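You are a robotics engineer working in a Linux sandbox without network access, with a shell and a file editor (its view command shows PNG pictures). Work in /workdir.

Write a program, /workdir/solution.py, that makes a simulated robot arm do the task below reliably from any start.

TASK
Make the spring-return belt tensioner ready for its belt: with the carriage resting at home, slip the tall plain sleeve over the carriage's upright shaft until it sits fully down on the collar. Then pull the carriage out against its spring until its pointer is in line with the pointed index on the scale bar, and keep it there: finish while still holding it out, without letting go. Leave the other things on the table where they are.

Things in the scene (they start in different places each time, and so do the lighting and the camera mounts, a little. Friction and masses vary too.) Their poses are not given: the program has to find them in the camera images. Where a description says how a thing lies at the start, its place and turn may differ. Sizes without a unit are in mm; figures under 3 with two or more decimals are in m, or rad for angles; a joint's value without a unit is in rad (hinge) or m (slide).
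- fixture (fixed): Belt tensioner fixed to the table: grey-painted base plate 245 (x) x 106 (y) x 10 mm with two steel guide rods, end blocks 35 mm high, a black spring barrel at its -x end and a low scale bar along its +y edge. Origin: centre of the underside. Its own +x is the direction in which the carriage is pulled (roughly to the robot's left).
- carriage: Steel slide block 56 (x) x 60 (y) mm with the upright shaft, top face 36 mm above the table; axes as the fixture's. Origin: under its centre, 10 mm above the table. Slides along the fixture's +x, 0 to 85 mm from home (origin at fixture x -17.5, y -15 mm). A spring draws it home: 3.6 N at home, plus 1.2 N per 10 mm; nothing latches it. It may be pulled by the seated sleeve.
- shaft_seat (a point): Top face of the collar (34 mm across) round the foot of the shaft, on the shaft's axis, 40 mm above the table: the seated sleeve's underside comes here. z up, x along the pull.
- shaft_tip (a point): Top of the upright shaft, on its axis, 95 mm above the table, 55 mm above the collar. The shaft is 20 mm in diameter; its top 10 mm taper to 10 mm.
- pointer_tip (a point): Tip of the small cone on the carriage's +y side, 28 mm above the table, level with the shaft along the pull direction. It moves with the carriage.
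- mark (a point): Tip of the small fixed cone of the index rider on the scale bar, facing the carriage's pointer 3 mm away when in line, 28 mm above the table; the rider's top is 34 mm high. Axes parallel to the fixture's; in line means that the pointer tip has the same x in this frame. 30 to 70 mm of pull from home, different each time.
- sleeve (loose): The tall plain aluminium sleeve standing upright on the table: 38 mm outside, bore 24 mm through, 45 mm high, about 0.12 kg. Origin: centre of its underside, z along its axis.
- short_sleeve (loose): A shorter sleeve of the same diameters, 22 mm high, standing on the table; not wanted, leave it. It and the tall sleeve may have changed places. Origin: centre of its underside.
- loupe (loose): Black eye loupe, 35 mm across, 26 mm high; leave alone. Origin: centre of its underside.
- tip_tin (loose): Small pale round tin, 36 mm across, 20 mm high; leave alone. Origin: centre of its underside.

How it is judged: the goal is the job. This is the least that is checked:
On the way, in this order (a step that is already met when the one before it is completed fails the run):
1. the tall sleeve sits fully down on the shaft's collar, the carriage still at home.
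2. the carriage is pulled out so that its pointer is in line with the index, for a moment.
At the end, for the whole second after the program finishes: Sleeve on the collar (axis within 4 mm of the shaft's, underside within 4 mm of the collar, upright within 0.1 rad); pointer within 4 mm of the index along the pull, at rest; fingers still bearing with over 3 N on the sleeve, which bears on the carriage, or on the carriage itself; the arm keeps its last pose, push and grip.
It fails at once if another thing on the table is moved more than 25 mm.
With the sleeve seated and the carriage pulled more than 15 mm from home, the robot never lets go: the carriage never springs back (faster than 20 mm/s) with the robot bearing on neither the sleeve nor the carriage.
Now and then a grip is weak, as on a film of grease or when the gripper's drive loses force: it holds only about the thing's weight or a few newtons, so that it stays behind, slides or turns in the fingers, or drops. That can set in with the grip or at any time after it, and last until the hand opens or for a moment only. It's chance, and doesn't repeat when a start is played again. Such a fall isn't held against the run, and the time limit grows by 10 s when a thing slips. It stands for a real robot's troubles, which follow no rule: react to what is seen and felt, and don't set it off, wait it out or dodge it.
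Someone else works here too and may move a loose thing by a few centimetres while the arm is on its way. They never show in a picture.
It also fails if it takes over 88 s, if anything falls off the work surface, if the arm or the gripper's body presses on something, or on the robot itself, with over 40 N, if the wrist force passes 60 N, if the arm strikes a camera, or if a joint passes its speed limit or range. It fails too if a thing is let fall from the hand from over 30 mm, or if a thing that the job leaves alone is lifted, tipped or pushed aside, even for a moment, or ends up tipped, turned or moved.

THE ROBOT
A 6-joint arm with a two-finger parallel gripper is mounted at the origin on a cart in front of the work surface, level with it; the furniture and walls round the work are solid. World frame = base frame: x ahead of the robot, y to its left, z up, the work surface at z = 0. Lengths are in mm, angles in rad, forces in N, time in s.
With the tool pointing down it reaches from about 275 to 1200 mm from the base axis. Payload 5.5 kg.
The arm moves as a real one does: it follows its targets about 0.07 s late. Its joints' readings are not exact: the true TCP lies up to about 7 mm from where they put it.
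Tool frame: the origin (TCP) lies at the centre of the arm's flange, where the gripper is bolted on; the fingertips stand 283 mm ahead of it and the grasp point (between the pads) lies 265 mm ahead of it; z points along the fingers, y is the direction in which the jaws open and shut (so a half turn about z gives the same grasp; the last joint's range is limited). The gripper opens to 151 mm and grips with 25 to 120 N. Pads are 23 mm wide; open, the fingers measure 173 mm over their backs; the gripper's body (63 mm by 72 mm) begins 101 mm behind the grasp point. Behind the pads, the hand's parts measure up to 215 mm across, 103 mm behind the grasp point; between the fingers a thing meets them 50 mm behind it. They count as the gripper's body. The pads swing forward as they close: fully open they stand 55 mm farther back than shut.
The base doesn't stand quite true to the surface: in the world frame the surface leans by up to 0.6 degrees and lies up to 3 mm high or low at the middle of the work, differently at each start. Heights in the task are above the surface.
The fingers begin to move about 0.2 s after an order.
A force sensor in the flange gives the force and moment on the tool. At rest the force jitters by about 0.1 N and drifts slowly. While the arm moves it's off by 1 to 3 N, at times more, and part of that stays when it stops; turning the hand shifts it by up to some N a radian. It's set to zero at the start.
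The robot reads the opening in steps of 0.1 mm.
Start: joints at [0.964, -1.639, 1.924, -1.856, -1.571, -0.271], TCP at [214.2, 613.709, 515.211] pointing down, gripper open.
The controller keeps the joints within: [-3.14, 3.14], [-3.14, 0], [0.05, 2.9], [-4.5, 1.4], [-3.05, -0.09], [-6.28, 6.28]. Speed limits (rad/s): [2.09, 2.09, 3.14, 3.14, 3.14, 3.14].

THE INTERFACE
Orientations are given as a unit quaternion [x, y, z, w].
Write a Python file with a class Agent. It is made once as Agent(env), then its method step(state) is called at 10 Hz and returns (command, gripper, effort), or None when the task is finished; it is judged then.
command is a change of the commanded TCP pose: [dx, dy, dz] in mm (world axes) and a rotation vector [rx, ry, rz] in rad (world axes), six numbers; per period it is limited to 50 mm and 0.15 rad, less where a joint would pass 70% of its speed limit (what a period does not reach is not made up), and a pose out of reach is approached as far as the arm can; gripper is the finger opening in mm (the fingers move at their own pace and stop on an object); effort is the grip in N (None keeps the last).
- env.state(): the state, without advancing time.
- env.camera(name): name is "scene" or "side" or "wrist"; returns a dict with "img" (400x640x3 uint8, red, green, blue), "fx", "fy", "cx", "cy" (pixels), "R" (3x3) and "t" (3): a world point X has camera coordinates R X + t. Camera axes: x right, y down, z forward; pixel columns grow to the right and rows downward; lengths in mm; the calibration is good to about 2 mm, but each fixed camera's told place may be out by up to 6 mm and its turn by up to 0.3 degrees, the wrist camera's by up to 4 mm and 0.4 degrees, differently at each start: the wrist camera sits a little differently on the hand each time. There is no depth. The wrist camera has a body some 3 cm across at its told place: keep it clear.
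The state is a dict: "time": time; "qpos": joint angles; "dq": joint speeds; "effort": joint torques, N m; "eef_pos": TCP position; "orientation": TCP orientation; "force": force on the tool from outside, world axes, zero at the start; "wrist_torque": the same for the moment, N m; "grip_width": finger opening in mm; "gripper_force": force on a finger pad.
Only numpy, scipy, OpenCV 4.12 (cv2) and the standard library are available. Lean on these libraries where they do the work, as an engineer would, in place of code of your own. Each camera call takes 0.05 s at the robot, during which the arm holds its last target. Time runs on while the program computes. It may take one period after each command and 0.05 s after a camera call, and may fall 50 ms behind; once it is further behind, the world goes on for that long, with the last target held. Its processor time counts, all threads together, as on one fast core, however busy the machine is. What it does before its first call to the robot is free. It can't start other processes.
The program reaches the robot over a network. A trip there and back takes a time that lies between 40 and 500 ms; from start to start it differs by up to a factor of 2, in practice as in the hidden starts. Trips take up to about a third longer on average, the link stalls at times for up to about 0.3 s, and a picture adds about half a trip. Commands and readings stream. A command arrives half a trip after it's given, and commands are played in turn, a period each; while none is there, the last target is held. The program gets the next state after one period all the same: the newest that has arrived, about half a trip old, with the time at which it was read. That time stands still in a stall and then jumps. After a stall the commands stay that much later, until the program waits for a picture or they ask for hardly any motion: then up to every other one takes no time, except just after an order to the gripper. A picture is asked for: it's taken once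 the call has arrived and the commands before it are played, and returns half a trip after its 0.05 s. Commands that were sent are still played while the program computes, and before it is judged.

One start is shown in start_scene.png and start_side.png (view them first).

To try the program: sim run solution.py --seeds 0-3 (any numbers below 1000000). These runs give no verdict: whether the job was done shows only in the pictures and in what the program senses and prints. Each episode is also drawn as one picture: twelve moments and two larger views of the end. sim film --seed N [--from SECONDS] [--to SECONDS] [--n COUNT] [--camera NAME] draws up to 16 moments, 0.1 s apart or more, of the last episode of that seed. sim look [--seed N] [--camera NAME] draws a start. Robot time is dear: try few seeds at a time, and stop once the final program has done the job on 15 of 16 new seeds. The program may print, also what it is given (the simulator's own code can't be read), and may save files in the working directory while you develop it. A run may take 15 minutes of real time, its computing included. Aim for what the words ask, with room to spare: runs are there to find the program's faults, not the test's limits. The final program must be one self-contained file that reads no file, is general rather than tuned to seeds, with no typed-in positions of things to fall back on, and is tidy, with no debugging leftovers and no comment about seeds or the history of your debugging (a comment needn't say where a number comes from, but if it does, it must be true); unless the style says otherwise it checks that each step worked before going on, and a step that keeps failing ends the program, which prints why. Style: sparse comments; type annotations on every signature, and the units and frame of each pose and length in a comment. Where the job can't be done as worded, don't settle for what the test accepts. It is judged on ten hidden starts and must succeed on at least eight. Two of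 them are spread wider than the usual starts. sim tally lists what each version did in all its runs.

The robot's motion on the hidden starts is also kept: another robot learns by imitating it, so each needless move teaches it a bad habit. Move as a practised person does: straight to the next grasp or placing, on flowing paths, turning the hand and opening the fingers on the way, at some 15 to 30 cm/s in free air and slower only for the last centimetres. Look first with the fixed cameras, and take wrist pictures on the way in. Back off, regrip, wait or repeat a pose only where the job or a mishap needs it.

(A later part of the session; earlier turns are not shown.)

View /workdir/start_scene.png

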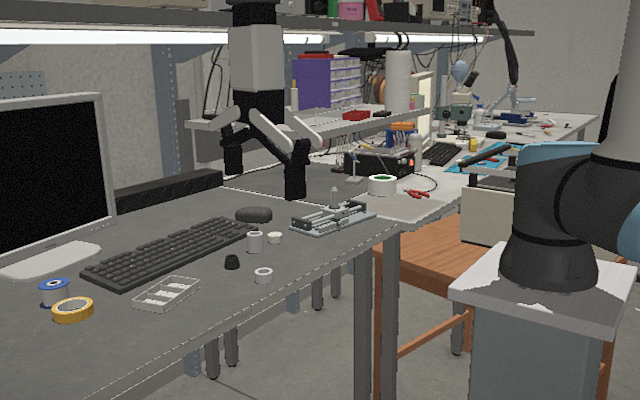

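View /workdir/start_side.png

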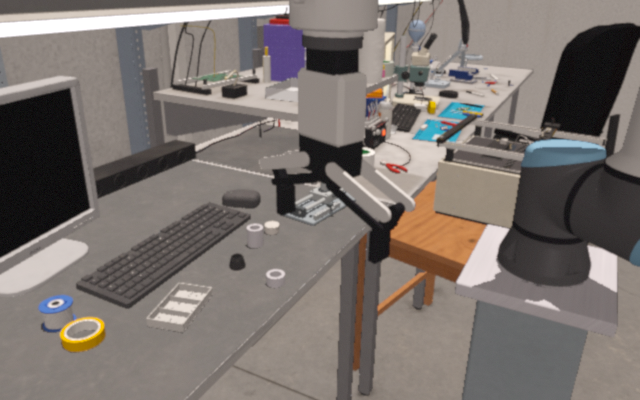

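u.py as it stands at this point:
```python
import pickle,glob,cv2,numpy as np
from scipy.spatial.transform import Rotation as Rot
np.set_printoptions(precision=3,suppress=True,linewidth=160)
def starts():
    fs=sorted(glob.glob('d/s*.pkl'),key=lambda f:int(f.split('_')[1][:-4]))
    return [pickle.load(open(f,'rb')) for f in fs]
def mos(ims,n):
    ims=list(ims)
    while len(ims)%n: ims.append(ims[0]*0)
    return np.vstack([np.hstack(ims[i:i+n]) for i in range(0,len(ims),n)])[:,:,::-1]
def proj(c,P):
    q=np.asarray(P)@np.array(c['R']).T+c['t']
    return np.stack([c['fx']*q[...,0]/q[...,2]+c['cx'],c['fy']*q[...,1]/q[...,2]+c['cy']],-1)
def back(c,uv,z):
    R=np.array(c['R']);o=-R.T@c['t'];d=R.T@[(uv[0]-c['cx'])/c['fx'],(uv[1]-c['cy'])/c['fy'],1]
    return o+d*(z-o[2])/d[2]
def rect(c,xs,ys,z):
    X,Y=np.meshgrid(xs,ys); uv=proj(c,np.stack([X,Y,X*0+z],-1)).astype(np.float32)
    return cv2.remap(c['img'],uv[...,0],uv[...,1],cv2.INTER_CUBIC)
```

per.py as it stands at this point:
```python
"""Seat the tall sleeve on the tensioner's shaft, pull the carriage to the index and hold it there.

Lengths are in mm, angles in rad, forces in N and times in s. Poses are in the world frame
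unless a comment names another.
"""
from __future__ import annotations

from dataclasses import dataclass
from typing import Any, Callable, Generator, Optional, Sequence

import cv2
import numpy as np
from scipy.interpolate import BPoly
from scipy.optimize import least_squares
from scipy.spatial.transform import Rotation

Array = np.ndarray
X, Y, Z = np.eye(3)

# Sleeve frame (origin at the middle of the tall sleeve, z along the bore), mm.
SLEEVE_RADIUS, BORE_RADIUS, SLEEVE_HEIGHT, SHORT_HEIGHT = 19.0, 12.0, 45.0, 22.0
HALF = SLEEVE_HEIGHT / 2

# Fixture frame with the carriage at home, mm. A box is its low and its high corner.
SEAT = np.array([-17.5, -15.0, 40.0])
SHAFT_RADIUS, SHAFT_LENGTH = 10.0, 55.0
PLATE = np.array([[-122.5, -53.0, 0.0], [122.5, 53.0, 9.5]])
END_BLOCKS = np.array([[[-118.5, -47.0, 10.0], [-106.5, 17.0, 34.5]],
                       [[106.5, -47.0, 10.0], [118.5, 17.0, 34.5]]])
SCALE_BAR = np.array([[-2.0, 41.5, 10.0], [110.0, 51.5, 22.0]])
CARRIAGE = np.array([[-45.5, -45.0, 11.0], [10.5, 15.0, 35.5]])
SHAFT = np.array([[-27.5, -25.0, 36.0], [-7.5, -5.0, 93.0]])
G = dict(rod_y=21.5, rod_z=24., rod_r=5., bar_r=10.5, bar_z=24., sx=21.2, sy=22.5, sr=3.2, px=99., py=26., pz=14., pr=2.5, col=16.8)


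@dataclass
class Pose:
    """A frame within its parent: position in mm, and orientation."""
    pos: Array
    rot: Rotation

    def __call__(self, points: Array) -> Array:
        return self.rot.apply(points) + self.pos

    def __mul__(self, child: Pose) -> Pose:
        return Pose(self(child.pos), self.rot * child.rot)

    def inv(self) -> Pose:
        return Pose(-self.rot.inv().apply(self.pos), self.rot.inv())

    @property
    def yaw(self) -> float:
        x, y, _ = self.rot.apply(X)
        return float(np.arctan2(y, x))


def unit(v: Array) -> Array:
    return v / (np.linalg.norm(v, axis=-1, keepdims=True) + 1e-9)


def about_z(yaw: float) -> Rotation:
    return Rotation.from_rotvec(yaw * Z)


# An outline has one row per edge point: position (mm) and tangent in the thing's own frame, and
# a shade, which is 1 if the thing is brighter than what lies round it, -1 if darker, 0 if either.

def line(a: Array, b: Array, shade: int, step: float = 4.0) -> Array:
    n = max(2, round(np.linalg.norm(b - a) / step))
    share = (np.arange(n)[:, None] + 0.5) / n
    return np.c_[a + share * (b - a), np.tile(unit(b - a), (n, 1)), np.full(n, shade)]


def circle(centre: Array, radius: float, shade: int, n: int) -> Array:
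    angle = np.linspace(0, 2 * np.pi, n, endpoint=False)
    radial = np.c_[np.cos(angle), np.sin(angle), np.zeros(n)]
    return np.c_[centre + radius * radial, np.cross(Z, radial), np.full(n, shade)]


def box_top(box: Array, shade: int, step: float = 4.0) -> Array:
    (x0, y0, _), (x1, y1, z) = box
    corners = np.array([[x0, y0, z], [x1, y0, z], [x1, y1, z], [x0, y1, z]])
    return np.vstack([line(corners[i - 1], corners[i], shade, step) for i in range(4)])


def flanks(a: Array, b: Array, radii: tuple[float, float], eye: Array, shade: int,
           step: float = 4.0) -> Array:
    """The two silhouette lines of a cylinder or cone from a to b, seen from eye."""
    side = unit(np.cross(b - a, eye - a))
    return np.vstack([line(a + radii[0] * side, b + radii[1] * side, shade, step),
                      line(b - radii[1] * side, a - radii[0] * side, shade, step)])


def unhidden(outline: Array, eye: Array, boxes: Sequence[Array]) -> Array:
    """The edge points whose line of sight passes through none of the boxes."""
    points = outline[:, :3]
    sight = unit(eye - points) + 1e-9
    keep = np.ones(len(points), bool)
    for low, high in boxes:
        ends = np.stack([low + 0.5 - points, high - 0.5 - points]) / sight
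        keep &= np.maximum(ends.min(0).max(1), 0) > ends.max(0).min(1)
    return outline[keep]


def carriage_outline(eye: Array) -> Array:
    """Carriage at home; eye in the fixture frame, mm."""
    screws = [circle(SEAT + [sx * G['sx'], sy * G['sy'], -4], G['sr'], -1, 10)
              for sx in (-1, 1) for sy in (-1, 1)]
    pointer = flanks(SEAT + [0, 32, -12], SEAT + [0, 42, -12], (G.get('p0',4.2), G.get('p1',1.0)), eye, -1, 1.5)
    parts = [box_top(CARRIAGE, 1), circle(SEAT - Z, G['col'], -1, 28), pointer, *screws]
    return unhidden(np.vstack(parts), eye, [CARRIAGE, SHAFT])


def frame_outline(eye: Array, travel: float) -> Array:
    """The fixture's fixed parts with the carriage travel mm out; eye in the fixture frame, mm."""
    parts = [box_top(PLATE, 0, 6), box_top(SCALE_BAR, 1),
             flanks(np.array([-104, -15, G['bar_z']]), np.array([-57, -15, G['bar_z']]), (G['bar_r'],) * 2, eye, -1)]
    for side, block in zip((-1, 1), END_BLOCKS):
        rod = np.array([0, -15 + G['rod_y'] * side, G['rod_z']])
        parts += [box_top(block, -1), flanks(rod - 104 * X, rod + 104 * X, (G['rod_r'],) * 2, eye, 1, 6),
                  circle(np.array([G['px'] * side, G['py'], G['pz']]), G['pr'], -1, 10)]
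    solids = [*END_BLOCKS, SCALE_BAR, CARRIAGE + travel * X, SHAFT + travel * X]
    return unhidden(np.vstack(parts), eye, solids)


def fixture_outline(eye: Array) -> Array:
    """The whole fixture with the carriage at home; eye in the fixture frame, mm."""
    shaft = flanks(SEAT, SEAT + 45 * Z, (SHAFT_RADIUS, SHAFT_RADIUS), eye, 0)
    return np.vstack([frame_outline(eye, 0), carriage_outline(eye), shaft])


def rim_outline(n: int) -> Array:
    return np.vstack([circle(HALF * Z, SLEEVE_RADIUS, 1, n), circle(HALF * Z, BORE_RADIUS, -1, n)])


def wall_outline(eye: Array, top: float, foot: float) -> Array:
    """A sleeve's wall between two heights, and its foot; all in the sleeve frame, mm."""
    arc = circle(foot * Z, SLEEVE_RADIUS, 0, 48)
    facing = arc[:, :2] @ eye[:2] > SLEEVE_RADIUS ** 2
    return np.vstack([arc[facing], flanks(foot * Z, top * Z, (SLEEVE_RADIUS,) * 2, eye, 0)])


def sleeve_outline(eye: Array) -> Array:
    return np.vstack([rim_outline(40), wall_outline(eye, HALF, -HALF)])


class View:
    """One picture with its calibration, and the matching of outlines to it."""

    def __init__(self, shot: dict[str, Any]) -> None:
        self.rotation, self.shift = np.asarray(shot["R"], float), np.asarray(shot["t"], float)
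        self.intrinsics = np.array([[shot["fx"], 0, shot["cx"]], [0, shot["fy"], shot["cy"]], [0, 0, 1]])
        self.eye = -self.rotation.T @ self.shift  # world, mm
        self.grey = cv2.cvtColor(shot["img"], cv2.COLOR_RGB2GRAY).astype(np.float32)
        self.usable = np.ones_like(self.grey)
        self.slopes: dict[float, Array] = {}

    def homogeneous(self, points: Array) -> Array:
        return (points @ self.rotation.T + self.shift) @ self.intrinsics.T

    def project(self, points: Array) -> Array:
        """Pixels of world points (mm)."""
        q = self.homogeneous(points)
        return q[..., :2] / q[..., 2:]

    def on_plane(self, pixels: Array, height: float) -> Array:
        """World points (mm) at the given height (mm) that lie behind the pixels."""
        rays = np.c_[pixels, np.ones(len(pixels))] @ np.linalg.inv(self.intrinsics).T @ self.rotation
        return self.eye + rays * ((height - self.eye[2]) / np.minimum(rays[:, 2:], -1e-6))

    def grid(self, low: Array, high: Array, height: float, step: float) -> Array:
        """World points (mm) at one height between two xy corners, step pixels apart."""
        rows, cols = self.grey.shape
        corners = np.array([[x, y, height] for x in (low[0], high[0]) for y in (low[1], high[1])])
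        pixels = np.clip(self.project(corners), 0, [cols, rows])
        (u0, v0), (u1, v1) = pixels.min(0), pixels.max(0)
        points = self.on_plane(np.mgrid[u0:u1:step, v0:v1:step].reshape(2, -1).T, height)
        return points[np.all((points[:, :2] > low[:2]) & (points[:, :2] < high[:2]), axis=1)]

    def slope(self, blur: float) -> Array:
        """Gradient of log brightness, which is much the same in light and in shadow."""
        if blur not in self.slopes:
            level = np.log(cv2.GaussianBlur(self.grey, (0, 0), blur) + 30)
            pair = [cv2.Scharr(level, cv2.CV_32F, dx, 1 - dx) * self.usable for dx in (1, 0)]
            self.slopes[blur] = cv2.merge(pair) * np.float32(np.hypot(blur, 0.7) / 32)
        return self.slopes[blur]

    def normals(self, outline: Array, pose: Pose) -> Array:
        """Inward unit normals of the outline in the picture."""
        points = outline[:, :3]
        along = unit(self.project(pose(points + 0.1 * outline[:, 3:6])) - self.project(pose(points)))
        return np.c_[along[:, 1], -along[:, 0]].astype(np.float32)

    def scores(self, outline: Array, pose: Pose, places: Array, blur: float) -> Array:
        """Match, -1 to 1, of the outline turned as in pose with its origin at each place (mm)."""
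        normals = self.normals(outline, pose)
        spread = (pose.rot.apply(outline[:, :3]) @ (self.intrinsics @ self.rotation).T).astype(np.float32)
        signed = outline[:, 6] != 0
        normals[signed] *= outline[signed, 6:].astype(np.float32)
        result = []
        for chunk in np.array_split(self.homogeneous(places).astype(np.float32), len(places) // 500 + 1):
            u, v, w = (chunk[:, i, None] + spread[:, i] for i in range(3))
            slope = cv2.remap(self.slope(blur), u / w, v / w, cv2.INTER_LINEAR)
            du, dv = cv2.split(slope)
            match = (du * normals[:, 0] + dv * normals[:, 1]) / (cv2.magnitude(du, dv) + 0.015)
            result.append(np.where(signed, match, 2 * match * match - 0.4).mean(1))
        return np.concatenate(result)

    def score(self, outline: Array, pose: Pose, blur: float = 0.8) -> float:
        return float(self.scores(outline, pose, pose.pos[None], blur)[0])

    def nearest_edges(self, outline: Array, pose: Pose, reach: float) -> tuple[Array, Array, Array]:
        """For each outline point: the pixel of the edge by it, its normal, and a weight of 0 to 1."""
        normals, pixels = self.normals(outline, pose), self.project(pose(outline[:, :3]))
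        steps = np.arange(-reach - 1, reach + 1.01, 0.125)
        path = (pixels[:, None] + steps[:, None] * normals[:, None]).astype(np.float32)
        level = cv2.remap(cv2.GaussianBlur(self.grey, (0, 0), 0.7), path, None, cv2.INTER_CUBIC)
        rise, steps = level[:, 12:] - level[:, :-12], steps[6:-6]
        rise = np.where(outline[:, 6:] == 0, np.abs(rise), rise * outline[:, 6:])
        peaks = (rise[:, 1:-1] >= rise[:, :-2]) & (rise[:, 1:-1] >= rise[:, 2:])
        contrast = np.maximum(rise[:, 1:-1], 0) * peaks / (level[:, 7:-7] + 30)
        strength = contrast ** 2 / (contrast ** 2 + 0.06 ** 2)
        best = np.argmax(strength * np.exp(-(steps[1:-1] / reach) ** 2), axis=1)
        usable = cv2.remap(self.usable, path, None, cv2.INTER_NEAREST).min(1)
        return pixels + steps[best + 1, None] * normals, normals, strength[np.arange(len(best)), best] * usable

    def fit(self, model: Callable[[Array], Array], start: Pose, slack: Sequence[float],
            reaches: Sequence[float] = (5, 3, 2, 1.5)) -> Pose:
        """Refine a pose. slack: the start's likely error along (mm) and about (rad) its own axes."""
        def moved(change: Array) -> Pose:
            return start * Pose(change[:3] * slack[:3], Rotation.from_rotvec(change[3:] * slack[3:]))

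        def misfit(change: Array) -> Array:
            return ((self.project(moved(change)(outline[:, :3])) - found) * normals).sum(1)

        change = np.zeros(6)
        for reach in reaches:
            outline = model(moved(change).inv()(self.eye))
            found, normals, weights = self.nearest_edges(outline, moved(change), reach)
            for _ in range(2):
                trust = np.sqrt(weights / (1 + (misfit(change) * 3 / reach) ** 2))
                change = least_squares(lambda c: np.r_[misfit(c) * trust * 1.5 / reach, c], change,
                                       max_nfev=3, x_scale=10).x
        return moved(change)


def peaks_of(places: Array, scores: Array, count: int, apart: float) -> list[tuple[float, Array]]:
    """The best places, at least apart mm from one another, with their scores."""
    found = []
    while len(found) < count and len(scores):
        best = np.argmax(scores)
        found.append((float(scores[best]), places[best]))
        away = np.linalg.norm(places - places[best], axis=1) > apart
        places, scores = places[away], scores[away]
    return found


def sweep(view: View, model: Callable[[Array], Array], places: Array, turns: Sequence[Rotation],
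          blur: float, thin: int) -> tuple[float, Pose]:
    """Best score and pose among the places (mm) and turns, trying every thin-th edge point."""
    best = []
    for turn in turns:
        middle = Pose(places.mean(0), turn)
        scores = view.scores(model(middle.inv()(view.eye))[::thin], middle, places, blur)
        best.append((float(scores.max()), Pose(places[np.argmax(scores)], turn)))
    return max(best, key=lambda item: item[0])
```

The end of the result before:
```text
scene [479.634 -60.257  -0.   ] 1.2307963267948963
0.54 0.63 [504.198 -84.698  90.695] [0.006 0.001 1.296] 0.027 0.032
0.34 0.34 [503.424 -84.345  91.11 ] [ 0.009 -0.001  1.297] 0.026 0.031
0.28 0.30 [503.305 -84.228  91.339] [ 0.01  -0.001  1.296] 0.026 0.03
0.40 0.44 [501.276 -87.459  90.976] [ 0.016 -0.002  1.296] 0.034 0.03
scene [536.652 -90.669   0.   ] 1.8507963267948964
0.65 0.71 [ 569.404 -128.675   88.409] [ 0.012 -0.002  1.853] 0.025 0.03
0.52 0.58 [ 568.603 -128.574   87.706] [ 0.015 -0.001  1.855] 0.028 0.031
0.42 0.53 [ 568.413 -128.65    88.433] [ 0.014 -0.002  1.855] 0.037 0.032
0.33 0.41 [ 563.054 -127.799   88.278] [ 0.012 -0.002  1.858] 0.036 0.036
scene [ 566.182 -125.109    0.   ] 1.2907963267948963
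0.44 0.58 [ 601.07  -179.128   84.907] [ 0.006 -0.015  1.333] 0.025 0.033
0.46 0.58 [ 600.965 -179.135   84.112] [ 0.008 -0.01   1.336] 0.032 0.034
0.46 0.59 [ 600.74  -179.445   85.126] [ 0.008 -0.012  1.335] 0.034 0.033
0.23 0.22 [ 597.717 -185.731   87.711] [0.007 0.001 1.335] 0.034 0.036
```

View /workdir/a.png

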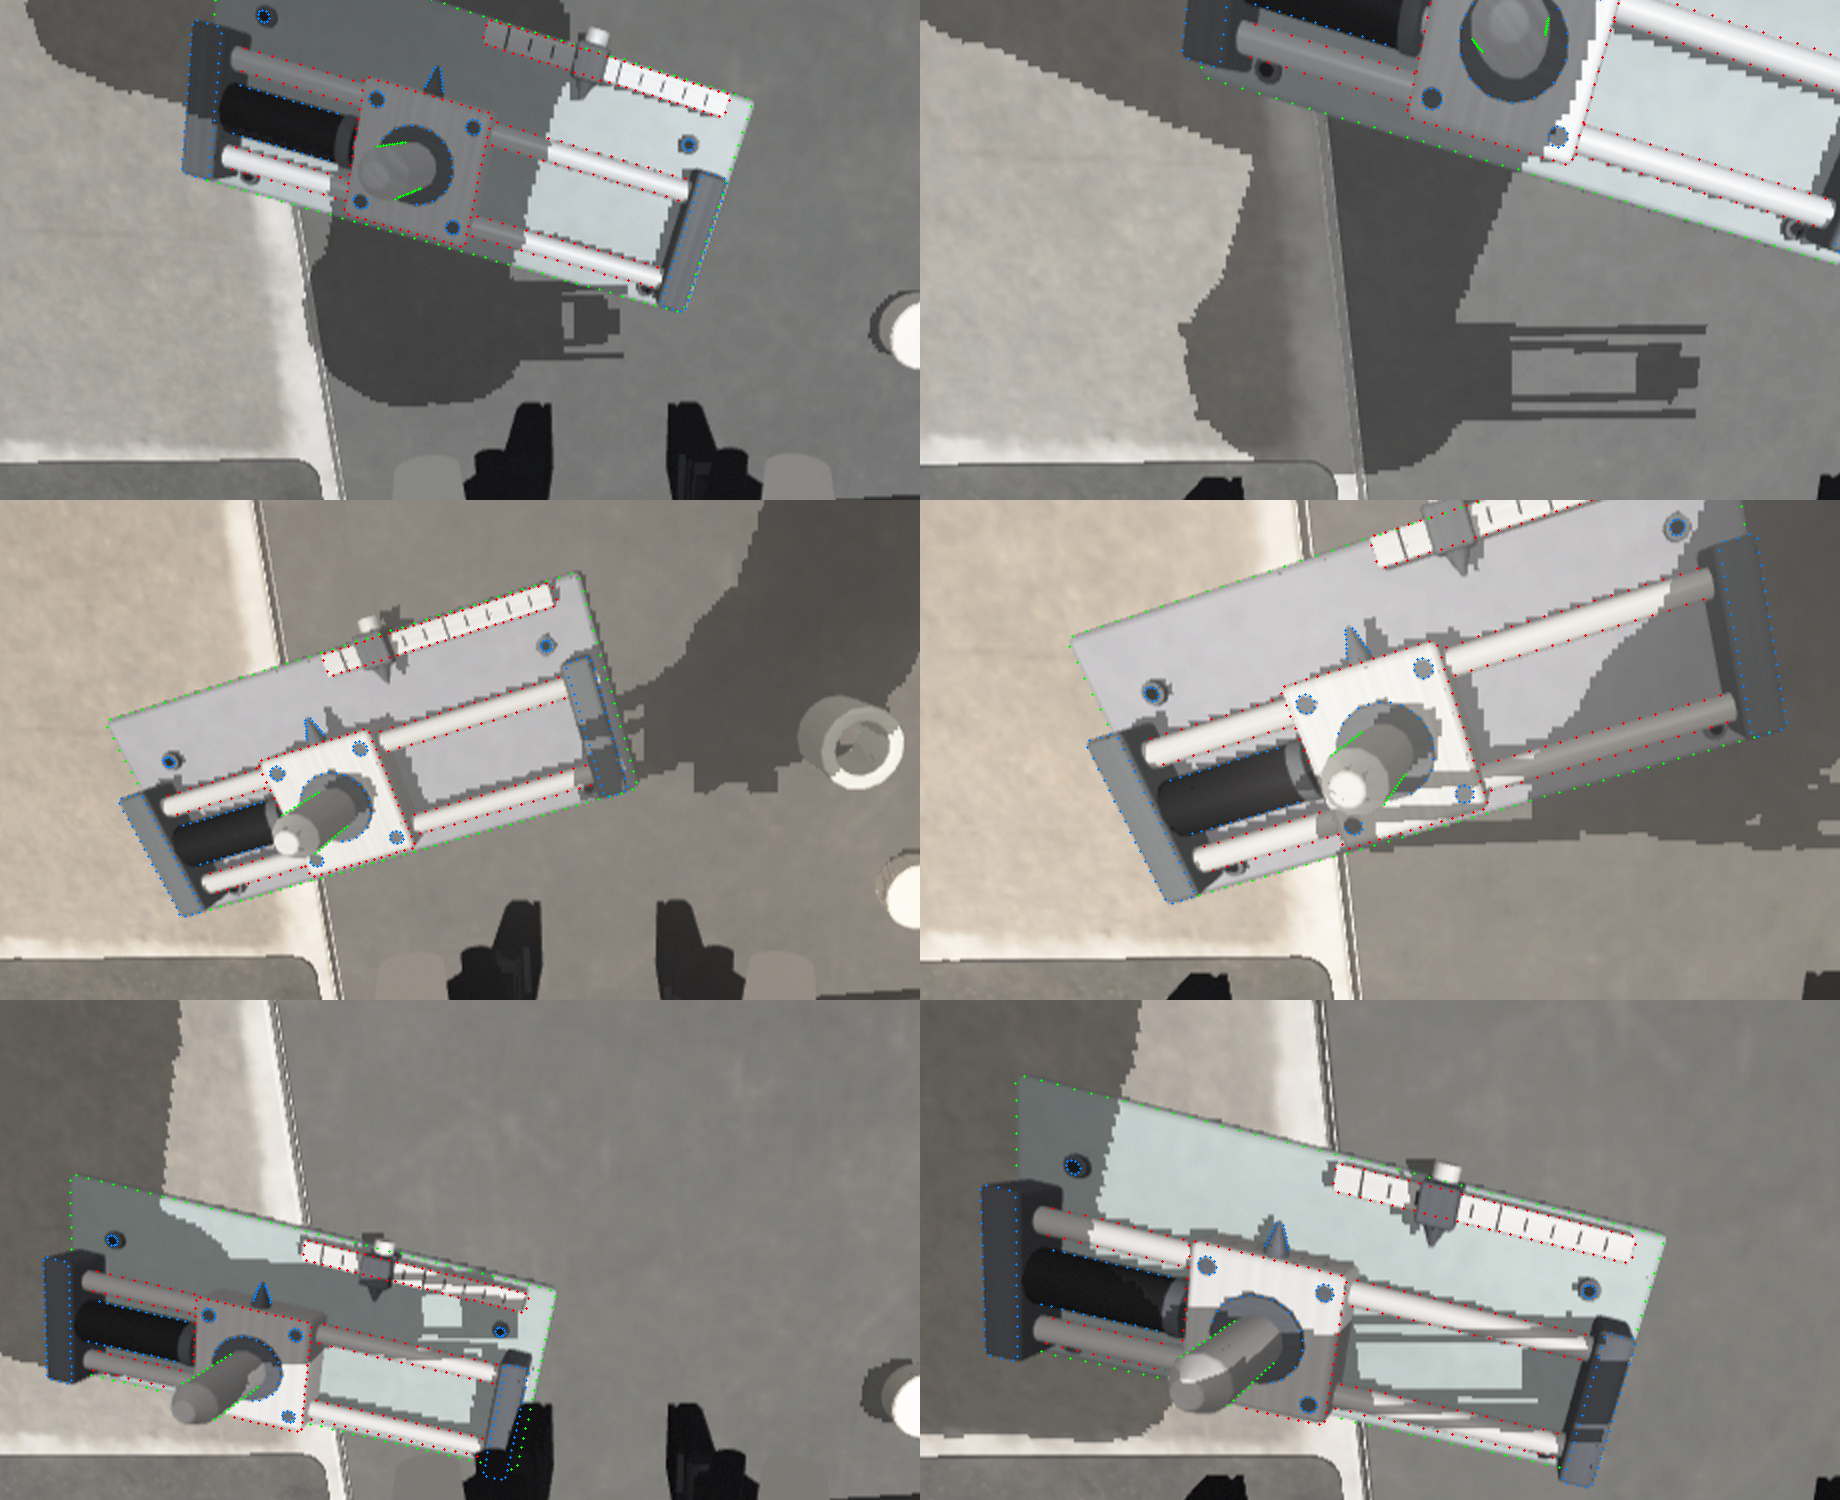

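```bash
cd /workdir; cat > per2.py <<'E'


def rider_outline(eye: Array) -> Array:
    """The index rider, as it would stand for no pull; eye in the fixture frame, mm."""
    x = SEAT[0]
    left, right = (22.0 if side * (eye[0] - x) > 7 else 33.5 for side in (-1, 1))
    return np.vstack([
        line(np.array([x - 7, 51, left]), np.array([x - 7, 42, left]), -1, 1),
        line(np.array([x + 7, 42, right]), np.array([x + 7, 51, right]), -1, 1),
        line(np.array([x + 4, 53.5, 33]), np.array([x - 4, 53.5, 33]), -1, 1.5),
        flanks(np.array([x, 38, 28]), np.array([x, 32, 28]), (3.8, 1.0), eye, -1, 1),
        flanks(np.array([x, 55, 28]), np.array([x, 59, 28]), (4.5, 4.5), eye, 1, 1)])


def spot_fixture(view: View) -> Optional[Pose]:
    """Rough pose of the fixture from a fixed camera."""
    turns = [about_z(np.pi / 2 + a) for a in np.arange(-0.8, 0.81, 0.1)]
    _, pose = sweep(view, fixture_outline, view.grid(*BENCH, 0, 2), turns, 1.3, 4)
    turns = [about_z(pose.yaw + a) for a in np.arange(-0.2, 0.21, 0.04)]
    score, pose = sweep(view, fixture_outline, view.grid(pose.pos - 30, pose.pos + 30, 0, 1), turns, 0.8, 2)
    return pose if score > 0.3 else None


def spot_sleeves(view: View, fixture: Pose) -> list[Array]:
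    """Rough middles (mm) of the standing sleeves from a fixed camera, the likelier tall one first."""
    places = view.grid(*BENCH, HALF, 1)
    places = places[np.any(np.abs(fixture.inv()(places)[:, :2]) > PLATE[1, :2], axis=1)]
    rim = rim_outline(12)
    scores = view.scores(rim, Pose(places.mean(0), about_z(0)), places, 0.7)
    bench_grey = np.median(view.brightness(places[::10]))
    found = []
    for score, place in peaks_of(places, scores, 20, 35):
        pose, eye = Pose(place, about_z(0)), view.eye - place
        pale = np.median(view.brightness(pose(circle(HALF * Z, 15.5, 0, 12)[:, :3]))) > 1.25 * bench_grey
        tall = view.score(wall_outline(eye, -2, -HALF), pose)
        short = view.score(wall_outline(eye, HALF - SHORT_HEIGHT + 1, HALF - SHORT_HEIGHT), pose)
        if pale and score > 0.35:
            found.append((score + 0.25 * max(tall, short, 0), tall - short, place))
    pair = sorted(found, key=lambda item: -item[0])[:2]
    return [place for _, _, place in sorted(pair, key=lambda item: -item[1] - item[0])]


def measure_fixture(view: View, rough: Pose) -> Optional[Pose]:
    """Pose of the fixture from a wrist picture."""
    turns = [about_z(rough.yaw + a) for a in np.arange(-0.16, 0.17, 0.04)]
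    _, pose = sweep(view, fixture_outline, view.grid(rough.pos - 55, rough.pos + 55, rough.pos[2], 3), turns, 2, 4)
    pose = view.fit(fixture_outline, pose, [10, 10, 10, 0.01, 0.01, 0.1])
    score = view.score(fixture_outline(pose.inv()(view.eye)), pose)
    print('DBG fixture', round(score, 2), pose.pos, pose.rot.as_euler('xyz'))
    return pose if score > 0.25 else None


def measure_slide(view: View, model: Callable[[Array], Array], fixture: Pose,
                  low: float, high: float) -> Optional[float]:
    """How far (mm), between low and high, a part stands out along the fixture's x."""
    def slid(travel: float) -> Pose:
        return Pose(fixture(travel * X), fixture.rot)

    travel, travels = (low + high) / 2, np.arange(low, high, 0.5)
    for _ in range(2):
        outline = model(slid(travel).inv()(view.eye))
        scores = view.scores(outline, slid(travel), fixture(np.outer(travels, X)), 0.8)
        travel = travels[np.argmax(scores)]
    pose = view.fit(model, slid(travel), [3, 0.3, 0.01, 1e-4, 1e-4, 1e-4], (2, 1.5))
    print('DBG slide', round(scores.max(), 2), round(scores[abs(travels - travel) > 4].max(), 2), travel, fixture.inv()(pose.pos))
    return float(fixture.inv()(pose.pos)[0]) if scores.max() > 0.3 else None


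def standing_sleeves(view: View, near: Array) -> list[Pose]:
    """Rims in a wrist picture round a place (mm), each as a tall sleeve's pose, the highest first."""
    found: list[Pose] = []
    for height in (HALF + 4, HALF - 12, HALF - 28):
        places = view.grid(near - 130, near + 130, height, 3)
        scores = view.scores(rim_outline(12), Pose(near, about_z(0)), places, 1.5)
        for score, place in peaks_of(places, scores, 2, 30):
            if score < 0.35 or any(np.linalg.norm((place - pose.pos)[:2]) < 25 for pose in found):
                continue
            pose = view.fit(lambda eye: rim_outline(40), Pose(place, about_z(0)), [20, 20, 20, 1e-3, 1e-3, 1e-3], (4, 2, 1.5))
            print('DBG rim', round(score, 2), round(view.score(rim_outline(40), pose), 2), pose.pos)
            if view.score(rim_outline(40), pose) > 0.45:
                found.append(pose)
    return sorted(found, key=lambda pose: -pose.pos[2])


def held_sleeve(view: View, hand: Pose) -> Optional[Pose]:
    """Pose of the sleeve between the pads, where it may have slid or turned."""
    ahead, down = np.mgrid[-16:17:2, -16:36:2].reshape(2, -1)
    places = np.vstack([hand(np.c_[ahead, np.full(len(ahead), side), GRASP_DEPTH + down]) for side in (-4, -2, 0, 2, 4)])
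    level = hand.rot * Rotation.from_rotvec(np.pi * X)
    for tilts in ([0.0], np.arange(-0.9, 0.91, 0.1)):
        _, pose = sweep(view, sleeve_outline, places, [level * Rotation.from_rotvec(a * Y) for a in tilts], 1.5, 2)
        pose = view.fit(sleeve_outline, pose, [5, 5, 5, 0.005, 0.03, 1e-3], (4, 2, 1.5))
        score = view.score(sleeve_outline(pose.inv()(view.eye)), pose)
        print('DBG held', round(score, 2), hand.inv()(pose.pos), (level.inv() * pose.rot).as_rotvec())
        if score > 0.45:
            return pose
    return None
E
python3 - <<'E'
s=open('/workdir/per.py').read()
s=s.replace('''    def slope(self''','''    def brightness(self, points: Array) -> Array:
        """Grey levels at world points (mm)."""
        return cv2.remap(self.grey, self.project(points)[None].astype(np.float32), None, cv2.INTER_LINEAR)[0]

    def slope(self''')
s=s.replace('''G = dict''','''BENCH = np.array([[390.0, -400.0], [760.0, 560.0]])
GRASP_DEPTH = 268.0
G = dict''')
open('/workdir/per.py','w').write(s)
E
cat > ctl.py <<'E'

PERIOD=0.1
def pointing_down(yaw): return about_z(yaw)*Rotation.from_rotvec(np.pi*X)
class Agent:
    def __init__(self, env):
        cv2.setNumThreads(1)
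        self.env=env; self.job=None; self.opening=90.; self.effort=40.
    def step(self,state):
        self.state=state
        if self.job is None:
            self.target=self.hand; self.job=self.run()
        return next(self.job,None)
    @property
    def hand(self): return Pose(np.array(self.state['eef_pos']),Rotation.from_quat(self.state['orientation']))
    def command(self,pose):
        c=np.r_[pose.pos-self.target.pos,(pose.rot*self.target.rot.inv()).as_rotvec()]; self.target=pose
        return c,self.opening,self.effort
    def hold(self,n):
        for _ in range(n): yield self.command(self.target)
    def glide(self,goal,via=(),speed=280.,end=0.):
        start=self.target
        pts=BPoly(np.array([start.pos,*via,goal.pos])[:,None],[0,1])(np.linspace(0,1,200))
        turn=(goal.rot*start.rot.inv()).as_rotvec()
        ds=np.linalg.norm(np.diff(pts,axis=0),axis=1)+1e-6; ds*=max(1,np.linalg.norm(turn)*230/ds.sum())
        s=np.r_[0,np.cumsum(ds)]
        v=np.minimum(speed,np.sqrt(np.minimum(1000*s,end**2+1000*(s[-1]-s))))
        t=np.r_[0,np.cumsum(2*ds/(v[1:]+v[:-1]))]
        for now in np.linspace(0,t[-1],int(np.ceil(t[-1]/PERIOD))+1)[1:]:
            yield self.command(Pose(np.array([np.interp(now,t,a) for a in pts.T]),Rotation.from_rotvec(turn*np.interp(now,t,s)/s[-1])*start.rot))
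    def look(self,name='wrist'):
        v=View(self.env.camera(name)); self.state=self.env.state(); print('DBG look',name,self.state['time'],self.hand.pos-self.target.pos); return v
    def run(self):
        v=self.look('scene'); fx=spot_fixture(v); sl=spot_sleeves(v,fx); print(fx.pos,sl)
        rot=pointing_down(fx.yaw+np.pi/2)
        goal=sl[0]+rot.apply([-10,0,0]); goal[2]=370
        yield from self.glide(Pose(goal,rot),[goal+60*Z]); yield from self.hold(1)
        s=standing_sleeves(self.look(),sl[0])[0]
        self.opening=62
        g=s.pos+GRASP_DEPTH*Z
        yield from self.glide(Pose(g,rot),[g+70*Z,g+50*Z],180)
        self.opening=20
        for i in range(25):
            yield from self.hold(1)
            if self.state['gripper_force']>20: break
        fx.pos[2]=s.pos[2]-HALF
        goal=fx(SEAT+(55+HALF+25)*Z)+GRASP_DEPTH*Z
        yield from self.glide(Pose(goal,rot),[g+90*Z,g+130*Z]); yield from self.hold(1)
        v=self.look(); h=held_sleeve(v,self.hand); inh=self.hand.inv()*h
        v.usable[192:,190:455]=0; v.slopes={}
        fx=measure_fixture(v,fx); d=measure_slide(v,rider_outline,fx,24,76)
        rot=pointing_down(fx.yaw+np.pi/2)
        g=fx(SEAT+HALF*Z)-rot.apply(inh.pos); print('seat',g)
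        yield from self.glide(Pose(g+58*Z,rot),[g+70*Z],100,30)
        yield from self.glide(Pose(g+3*Z,rot),[],50,5)
        f0=self.state['force'].copy()
        for i in range(20):
            yield self.command(Pose(self.target.pos-.4*Z,rot))
            if self.state['force'][2]-f0[2]>4: break
        print('contact',self.hand.pos-g)
        yield self.command(Pose(self.hand.pos+.3*Z,rot)); yield from self.hold(3)
        v=self.look(); held_sleeve(v,self.hand)
        yield from self.glide(Pose(self.target.pos+fx.rot.apply(X)*(d+2),rot),[],60); yield from self.hold(2)
        v=self.look();v.usable[192:,190:455]=0
        fx=v.fit(lambda e:frame_outline(e,d),fx,[3,3,3,.005,.005,.01],(3,2,1.5))
        measure_slide(v,rider_outline,fx,24,76);measure_slide(v,carriage_outline,fx,d-20,d+20)
        yield from self.hold(3)
E
cat > wrap.py <<'E'

import pickle as _p, os as _o, time as _t
np.set_printoptions(precision=3,suppress=True,linewidth=200)
_A=Agent
class _Env:
    def __init__(s,e): s.e=e; s.pics=[]
    def state(s): return s.e.state()
    def camera(s,n):
        c=s.e.camera(n); s.pics.append(dict(c,name=n,st=s.e.state())); return c
class Agent:
    def __init__(s,env): s.e=_Env(env); s.a=_A(s.e); s.log=[]
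    def step(s,st):
        try: r=s.a.step(st)
        except Exception:
            import traceback; print(traceback.format_exc()); r=None
        s.log.append((st,r,s.a.target.pos.copy()))
        if r is None or (st['time']>80 and len(s.log)%50==0):
            f=f'/workdir/d/r_{_o.getpid()}.pkl'; _p.dump((s.e.pics,s.log),open(f,'wb')); print('LOG',f)
        return r
E
cat > go.sh <<'E'
#!/bin/bash
cd /workdir
cat per.py per2.py ctl.py > full.py; cat full.py wrap.py $2 > dev.py
sim run dev.py --seeds $1 > out.txt
awk '/^seed [0-9]+:/{s=$2+0} /LOG/{system("mv "$2" d/run"s".pkl 2>/dev/null")}' out.txt
grep -v -e LOG -e 'printed:' out.txt | sed 's/(forces smoothed.*limit)//; s/DBG //'
E
cat > lg.py <<'E'
from u import *
import sys
P,L=pickle.load(open(f'd/run{sys.argv[1]}.pkl','rb'))
np.set_printoptions(precision=2,floatmode='fixed')
for st,r,t in L:
    if float(sys.argv[2])<=st['time']<=float(sys.argv[3]): print(f"{st['time']:.2f}",st['eef_pos'],t-st['eef_pos'],'F',st['force'],f"w {st['grip_width']:.1f} g {st['gripper_force']:.1f}",r and r[1])
E
chmod +x go.sh; ./go.sh 0-3; python3 lg.py 0 3 30
```

```text
seed 0: ran (16.75 s, 0.4 s of it while the program computed)
  peaks : {'wrist_N': 24.66, 'joint_speed': 0.41}
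    look scene 0.3833 [0.011 0.012 0.037]
    [481.533 -62.258   0.   ] [array([558.101, 280.12 ,  22.5  ]), array([466.306, 277.575,  22.5  ])]
    look wrist 3.8583 [ 0.008 -0.001  0.014]
    rim 0.81 0.85 [566.873 286.416  18.747]
    rim 0.76 0.91 [511.386 237.402  -4.636]
    look wrist 8.5417 [-0.053  0.052 -0.126]
    held 0.9 [  0.218   1.256 266.767] [0.001 0.004 0.   ]
    fixture 0.4 [494.264 -62.906  -3.209] [ 0.008 -0.002  1.292]
    slide 0.69 0.15 63.0 [62.833 -0.017  0.   ]
    seat [504.161 -85.361 325.912]
    contact [-0.013  0.023 -0.315]
    look wrist 12.6833 [-0.069  0.051 -0.126]
    held 0.9 [  0.858   1.215 266.592] [ 0.001 -0.013  0.   ]
    look wrist 14.7833 [ 0.05  -0.413  0.162]
    slide 0.69 0.22 62.5 [62.893 -0.124  0.   ]
    slide 0.32 0.13 60.83338629703465 [61.499 -0.134  0.   ]
seed 1: ran (14.58 s, 0.4 s of it while the program computed)
  peaks : {'wrist_N': 15.43, 'joint_speed': 0.48}
    look scene 0.275 [-0.001 -0.014 -0.002]
    [536.235 -95.477  -0.   ] [array([532.259, 128.816,  22.5  ]), array([490.742, 408.269,  22.5  ])]
    look wrist 3.8333 [-0.022  0.004 -0.061]
    rim 0.84 0.86 [542.805 116.419  12.409]
    rim 0.36 0.26 [505.515   8.089  17.257]
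    rim 0.43 0.46 [629.286 168.313 -20.209]
    look wrist 7.7167 [-0.046  0.005 -0.084]
    held 0.82 [  1.587  -2.502 264.339] [ 0.    -0.005  0.   ]
    fixture 0.4 [ 549.442 -114.194   -6.734] [ 0.005 -0.005  1.855]
    slide 0.55 0.17 43.0 [42.883 -0.06   0.   ]
    seat [ 569.926 -124.135  319.953]
    contact [-0.018  0.007  0.685]
    look wrist 11.225 [-0.059  0.034 -0.11 ]
    held 0.8 [  2.568  -2.545 263.075] [ 0.    -0.017 -0.   ]
    look wrist 12.7333 [ 0.198 -0.382  0.327]
    slide 0.68 0.09 43.0 [42.815 -0.127  0.   ]
    slide 0.3 0.14 41.883151948697076 [41.786 -0.017  0.   ]
seed 2: ran (16.67 s, 0.4 s of it while the program computed)
  peaks : {'wrist_N': 24.16, 'joint_speed': 0.44}; upsets: ['sleeve was moved 19 mm at 2.6 s']
    look scene 0.3833 [ 0.024 -0.008  0.009]
    [ 564.416 -121.02     0.   ] [array([541.159, 339.301,  22.5  ]), array([464.778, 266.362,  22.5  ])]
    look wrist 3.575 [ 0.021 -0.008  0.007]
    rim 0.81 0.87 [573.221 315.112  11.404]
    rim 0.69 0.89 [523.127 201.109 -10.725]
    look wrist 8.6583 [-0.011  0.001 -0.102]
    held 0.92 [  4.017   1.016 262.893] [ 0.001 -0.014 -0.   ]
    fixture 0.3 [ 590.518 -157.71    -9.207] [ 0.001 -0.011  1.333]
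    slide 0.65 0.3 53.5 [54.106 -0.083  0.   ]
    seat [ 604.553 -180.868  315.972]
    contact [ 0.027 -0.002  0.478]
    look wrist 12.7917 [-0.043  0.034 -0.1  ]
    held 1.01 [  3.592   1.037 263.021] [ 0.001 -0.001 -0.   ]
    look wrist 14.725 [-0.082 -0.411 -0.06 ]
    slide 0.56 0.29 54.0 [54.276 -0.091  0.   ]
    slide 0.45 0.2 53.60625254749406 [53.683 -0.001 -0.   ]
seed 3: ran (15.42 s, 0.42 s of it while the program computed)
  peaks : {'wrist_N': 31.73, 'joint_speed': 0.48}; upsets: ['sleeve was moved 25 mm at 2.0 s']
    look scene 0.3 [ 0.014 -0.009 -0.013]
    [ 505.107 -158.38     0.   ] [array([586.913, 339.058,  22.5  ]), array([462.454, 206.057,  22.5  ])]
    look wrist 3.5 [ 0.027 -0.031 -0.03 ]
    rim 0.83 0.83 [568.426 363.523  12.937]
    rim 0.38 0.33 [681.65  317.137  20.05 ]
    rim 0.44 0.36 [592.629 389.195   2.577]
    rim 0.39 0.36 [594.851 390.888  -4.23 ]
    look wrist 8.8 [-0.024  0.017 -0.139]
    held 0.66 [  0.424   0.305 263.697] [-0.     0.017  0.   ]
    fixture 0.47 [ 505.125 -162.926   -9.076] [-0.001 -0.001  1.635]
    slide 0.85 0.1 34.5 [34.28  -0.044 -0.   ]
    seat [ 521.58  -179.771  317.123]
    contact [ 0.131 -0.098  2.459]
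    look wrist 12.05 [-0.04   0.021 -0.097]
    held 0.75 [  0.083   0.281 266.065] [-0.001  0.004  0.   ]
    look wrist 13.5417 [ 0.084 -0.354  0.185]
    slide 0.44 0.1 34.5 [34.564 -0.118  0.   ]
    slide 0.31 0.09 33.280005416944675 [33.619 -0.165  0.   ]
seed 0 drawn, picture: /workdir/pics/film_27_0.png
seed 1 drawn, picture: /workdir/pics/film_27_1.png
seed 2 drawn, picture: /workdir/pics/film_27_2.png
seed 3 drawn, picture: /workdir/pics/film_27_3.png
4 run
3.04 [526.15 316.93 413.98] [ 41.50 -39.77 -43.98] F [-7.02 -2.87  1.19] w 90.0 g 0.0 90.0
3.12 [539.56 304.14 405.69] [ 28.09 -26.97 -35.69] F [-6.49 -4.21 -0.78] w 90.0 g 0.0 90.0
3.25 [554.85 289.47 393.40] [ 12.70 -11.14 -25.18] F [-6.71 -4.68  0.48] w 90.0 g 0.0 62
3.96 [567.64 277.18 369.99] [-0.32  3.96 -7.50] F [-7.11 -5.14 -0.28] w 90.0 g 0.0 62
4.09 [567.66 277.18 370.03] [ -0.58   6.76 -17.81] F [-7.40 -4.64 -0.54] w 90.0 g 0.0 62
4.17 [567.64 277.19 370.00] [ -0.70   8.43 -32.56] F [-7.46 -4.79 -0.38] w 90.0 g 0.0 62
4.31 [567.62 277.40 369.85] [ -0.73   8.84 -49.02] F [-7.17 -5.21 -0.60] w 90.0 g 0.0 62
4.35 [567.63 277.71 369.34] [ -0.75   8.68 -63.41] F [-7.52 -5.49 -0.54] w 90.0 g 0.0 62
4.51 [567.53 279.61 365.96] [ -0.66   6.80 -70.68] F [-6.95 -5.54  0.33] w 81.1 g 0.0 62
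4.62 [567.34 282.55 357.66] [ -0.46   3.86 -68.77] F [-7.69 -5.28  0.12] w 63.6 g 0.0 62
4.67 [567.24 284.03 350.92] [ -0.37   2.39 -64.17] F [-7.26 -4.84  0.88] w 62.0 g 0.0 62
4.83 [567.02 286.04 328.01] [ -0.15   0.37 -41.26] F [-6.91 -4.67 -0.53] w 62.0 g 0.0 20
4.92 [566.91 286.34 313.53] [ -0.04   0.07 -26.79] F [-6.46 -4.51  0.25] w 62.0 g 0.0 20
4.99 [566.86 286.38 303.43] [  0.01   0.04 -16.69] F [-6.59 -5.08 -0.34] w 62.0 g 0.0 20
5.11 [566.75 286.42 292.54] [ 0.12 -0.00 -5.79] F [-8.19 -5.07 -0.56] w 62.0 g 0.0 20
5.22 [566.78 286.38 288.12] [ 0.09  0.03 -1.37] F [-7.31 -5.44  0.68] w 62.0 g 0.0 20
5.33 [566.82 286.41 286.69] [0.05 0.00 0.06] F [-7.05 -4.82 -0.38] w 62.0 g 0.0 20
5.40 [566.84 286.43 286.66] [ 0.03 -0.01  0.09] F [-7.38 -4.54 -0.23] w 62.0 g 0.0 20
5.51 [566.87 286.43 286.74] [ 0.00 -0.01  0.01] F [-7.21 -4.89 -0.00] w 50.3 g 0.0 20
5.60 [566.95 286.45 286.92] [-0.07 -0.03  2.29] F [-9.67 -5.65 11.92] w 37.3 g 39.3 20
5.72 [567.05 286.46 287.11] [-0.18 -0.07  9.36] F [-7.64 -4.22  3.92] w 37.1 g 40.8 20
5.78 [567.05 286.48 287.09] [-0.23 -0.29 21.52] F [-7.51 -4.60  4.71] w 37.1 g 40.8 20
5.87 [567.07 286.47 287.11] [-0.50 -1.50 38.45] F [-7.64 -4.51  4.50] w 37.1 g 40.8 20
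6.03 [567.05 286.48 287.09] [-1.51 -6.55 59.66] F [-7.48 -4.51  4.35] w 37.1 g 40.8 20
6.11 [566.90 286.43 287.40] [ -4.36 -21.05  80.99] F [-7.54 -4.68 -2.26] w 37.1 g 40.6 20
6.22 [566.70 286.36 291.39] [ -8.84 -43.68  91.74] F [-7.70 -5.77 -3.13] w 37.1 g 40.6 20
6.33 [566.71 286.21 300.15] [-14.11 -69.06  91.98] F [-7.79 -5.17 -2.16] w 37.1 g 40.6 20
6.41 [566.64 285.87 311.17] [-19.48 -95.14  86.72] F [-7.43 -4.74 -3.38] w 37.1 g 40.6 20
6.51 [566.30 283.89 328.80] [ -24.65 -119.94   72.95] F [-8.71 -4.60 -3.47] w 37.1 g 40.6 20
6.62 [564.86 275.96 351.85] [ -28.75 -138.91   52.52] F [-7.05 -2.48 -2.06] w 37.1 g 40.6 20
6.72 [561.62 259.53 371.89] [ -31.07 -149.46   34.24] F [-6.24 -4.01 -0.02] w 37.1 g 40.6 20
6.78 [558.48 244.59 381.65] [ -33.50 -161.53   25.61] F [-7.75 -4.06 -0.38] w 37.1 g 40.6 20
6.92 [551.46 210.66 393.59] [ -32.04 -154.63   14.34] F [-8.21 -4.18 -0.67] w 37.1 g 40.6 20
7.03 [545.53 181.90 399.22] [ -31.68 -152.89    9.00] F [-6.75 -5.27 -1.80] w 37.1 g 40.6 20
7.12 [540.46 157.31 402.40] [ -32.17 -155.33    5.81] F [-7.26 -3.60 -0.93] w 37.1 g 40.6 20
7.22 [534.88 130.40 404.76] [ -31.94 -154.32    3.20] F [-7.44 -3.61 -1.82] w 37.1 g 40.6 20
7.33 [528.86 101.17 406.45] [ -30.32 -146.51    1.17] F [-6.25 -4.12 -1.84] w 37.1 g 40.6 20
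7.42 [523.34  74.16 407.49] [ -28.23 -136.13   -0.21] F [-7.75 -3.69 -1.97] w 37.1 g 40.6 20
7.47 [520.97  62.92 407.75] [ -28.28 -136.65   -0.75] F [-7.45 -3.58 -1.76] w 37.1 g 40.6 20
7.61 [513.08  24.63 408.14] [ -21.64 -104.41   -1.30] F [-7.42 -4.21 -2.35] w 37.1 g 40.6 20
7.72 [506.68  -6.49 408.07] [-15.99 -76.92  -1.32] F [-7.86 -3.88 -2.65] w 37.1 g 40.6 20
7.83 [501.62 -30.78 407.75] [-10.93 -52.63  -1.00] F [-7.14 -4.28 -2.19] w 37.1 g 40.6 20
7.91 [498.11 -47.70 407.47] [ -6.04 -35.91  -1.87] F [-7.19 -4.13 -1.30] w 37.1 g 40.6 20
8.76 [490.65 -83.39 406.64] [ 5.32 -0.78 -4.72] F [-7.31 -4.40 -1.20] w 37.1 g 40.6 20
8.85 [490.63 -83.35 406.60] [ 10.31  -1.54 -11.22] F [-7.20 -4.64 -1.41] w 37.1 g 40.6 20
8.96 [490.65 -83.37 406.61] [ 13.06  -1.93 -18.39] F [-7.00 -4.64 -1.20] w 37.1 g 40.6 20
9.06 [490.98 -83.37 406.38] [ 13.18  -1.99 -22.47] F [-8.07 -4.68 -1.31] w 37.1 g 40.6 20
9.16 [491.92 -83.53 405.56] [ 12.24  -1.83 -24.11] F [-7.47 -4.57 -1.58] w 37.1 g 40.6 20
9.24 [493.76 -83.81 403.96] [ 10.40  -1.55 -27.47] F [-7.97 -4.59 -1.17] w 37.1 g 40.6 20
9.34 [498.02 -84.44 399.26] [  6.14  -0.93 -27.73] F [-6.59 -4.43 -1.37] w 37.1 g 40.6 20
9.43 [501.73 -85.00 393.03] [  2.43  -0.36 -26.46] F [-7.46 -4.85 -1.00] w 37.1 g 40.6 20
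9.55 [503.84 -85.28 385.94] [  0.32  -0.08 -24.33] F [-7.17 -4.95 -1.82] w 37.1 g 40.6 20
9.66 [504.08 -85.31 382.27] [  0.09  -0.05 -25.62] F [-7.11 -5.90 -1.39] w 37.1 g 40.6 20
9.74 [504.15 -85.33 380.28] [  0.01  -0.04 -28.59] F [-7.56 -5.21 -0.59] w 37.1 g 40.6 20
9.81 [504.16 -85.32 377.33] [ -0.00  -0.04 -30.61] F [-7.17 -5.45 -0.92] w 37.1 g 40.6 20
9.96 [504.10 -85.32 369.79] [  0.06  -0.04 -28.02] F [-7.57 -5.53 -1.36] w 37.1 g 40.6 20
10.03 [504.12 -85.31 366.07] [  0.05  -0.05 -29.26] F [-7.42 -4.01 -2.28] w 37.1 g 40.6 20
10.14 [504.12 -85.30 360.72] [  0.05  -0.06 -28.87] F [-6.91 -4.19 -1.67] w 37.1 g 40.6 20
10.25 [504.11 -85.30 355.32] [  0.05  -0.06 -26.41] F [-7.87 -4.88 -1.10] w 37.1 g 40.6 20
10.35 [504.11 -85.32 350.38] [  0.05  -0.04 -21.87] F [-7.31 -5.55 -1.53] w 37.1 g 40.6 20
10.46 [504.10 -85.31 344.99] [  0.06  -0.05 -16.88] F [-7.00 -4.52 -1.79] w 37.1 g 40.6 20
10.56 [504.11 -85.29 340.03] [  0.05  -0.07 -12.32] F [-7.30 -4.76 -1.07] w 37.1 g 40.6 20
10.63 [504.10 -85.33 336.30] [ 0.07 -0.03 -8.99] F [-6.58 -5.71 -0.97] w 37.1 g 40.6 20
10.74 [504.07 -85.30 331.35] [ 0.09 -0.06 -4.44] F [-7.13 -5.13 -1.49] w 37.1 g 40.6 20
10.85 [504.04 -85.30 328.71] [ 0.12 -0.06 -2.20] F [-7.55 -4.75 -1.65] w 37.1 g 40.6 20
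10.96 [504.09 -85.29 328.19] [ 0.08 -0.07 -2.08] F [-7.17 -4.71 -1.48] w 37.1 g 40.6 20
11.06 [504.12 -85.30 327.88] [ 0.04 -0.06 -2.16] F [-7.01 -5.13 -1.40] w 37.1 g 40.6 20
11.16 [504.09 -85.29 327.46] [ 0.07 -0.07 -2.15] F [-7.84 -4.80 -1.57] w 37.1 g 40.6 20
11.25 [504.10 -85.31 327.11] [ 0.07 -0.05 -2.20] F [-7.53 -5.01 -1.68] w 37.1 g 40.6 20
11.35 [504.10 -85.32 326.69] [ 0.06 -0.04 -2.18] F [-7.82 -4.84 -1.85] w 37.1 g 40.6 20
11.44 [504.11 -85.31 326.38] [ 0.06 -0.05 -2.27] F [-7.64 -5.09 -1.99] w 37.1 g 40.6 20
11.56 [504.10 -85.31 325.89] [ 0.07 -0.05 -2.18] F [-7.64 -4.95 -1.41] w 37.1 g 40.6 20
11.65 [504.15 -85.34 325.60] [0.00 0.00 0.30] F [-8.47 -4.09  3.74] w 37.1 g 41.0 20
11.75 [504.29 -85.41 325.51] [-0.14  0.07  0.38] F [-9.04 -4.40  8.70] w 37.1 g 41.5 20
11.78 [504.31 -85.43 325.50] [-0.17  0.10  0.40] F [-9.11 -3.85 10.02] w 37.1 g 41.7 20
11.89 [504.51 -85.53 325.39] [-0.36  0.19  0.50] F [-9.40 -3.77 15.49] w 37.1 g 42.2 20
12.06 [504.75 -85.63 325.26] [-0.01  2.34  0.64] F [-10.89  -2.61  24.05] w 37.1 g 43.0 20
12.78 [504.09 -85.30 325.81] [2.12 7.15 0.10] F [-7.36 -4.63 -1.58] w 37.1 g 40.6 20
12.86 [504.07 -85.28 325.79] [ 3.66 12.46  0.12] F [-7.36 -4.64 -1.96] w 37.1 g 40.6 20
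12.98 [504.09 -85.30 325.80] [ 5.16 17.81  0.13] F [-7.42 -4.46 -1.56] w 37.1 g 40.6 20
13.08 [504.19 -84.93 325.80] [ 6.59 22.77  0.14] F [-7.05 -4.89 -1.24] w 37.1 g 40.6 20
13.18 [504.79 -82.91 325.82] [ 7.52 26.07  0.13] F [-7.31 -6.02 -2.07] w 37.1 g 40.7 20
13.24 [505.69 -80.08 325.91] [ 8.15 28.57  0.04] F [-7.51 -9.04 -3.04] w 37.1 g 40.7 20
13.34 [506.85 -76.05 325.94] [ 8.51 29.87  0.03] F [ -8.32 -10.71  -2.41] w 37.1 g 40.7 20
13.48 [508.99 -68.63 325.97] [ 7.89 27.78  0.01] F [ -8.64 -10.85  -2.65] w 37.1 g 40.8 20
13.55 [510.02 -65.09 326.01] [ 8.39 29.56 -0.02] F [ -8.02 -11.40  -2.76] w 37.1 g 40.8 20
13.63 [511.19 -61.02 326.00] [ 8.75 30.82 -0.01] F [ -8.20 -13.17  -3.06] w 37.1 g 40.8 20
13.78 [513.33 -53.61 326.02] [ 8.08 28.55 -0.02] F [ -8.15 -13.29  -2.01] w 37.1 g 40.9 20
13.87 [514.73 -48.76 326.05] [ 7.26 25.75 -0.04] F [ -9.05 -13.57  -1.83] w 37.1 g 40.9 20
13.93 [515.75 -45.22 326.06] [ 6.24 22.21 -0.06] F [ -9.12 -14.45  -2.10] w 37.1 g 40.9 20
14.06 [517.34 -39.72 326.12] [ 4.66 16.71 -0.11] F [ -8.96 -14.44  -1.96] w 37.1 g 40.9 20
14.17 [518.94 -34.18 326.10] [ 3.06 11.17 -0.09] F [ -8.74 -15.24  -1.34] w 37.1 g 41.0 20
14.84 [522.03 -23.44 326.15] [-0.03  0.43 -0.14] F [ -8.60 -16.84  -1.83] w 37.1 g 41.0 20
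14.97 [522.04 -23.44 326.18] [-0.04  0.43 -0.17] F [ -8.46 -16.55  -1.87] w 37.1 g 41.0 20
15.07 [522.03 -23.42 326.16] [-0.04  0.41 -0.16] F [ -8.60 -16.45  -2.00] w 37.1 g 41.0 None
```

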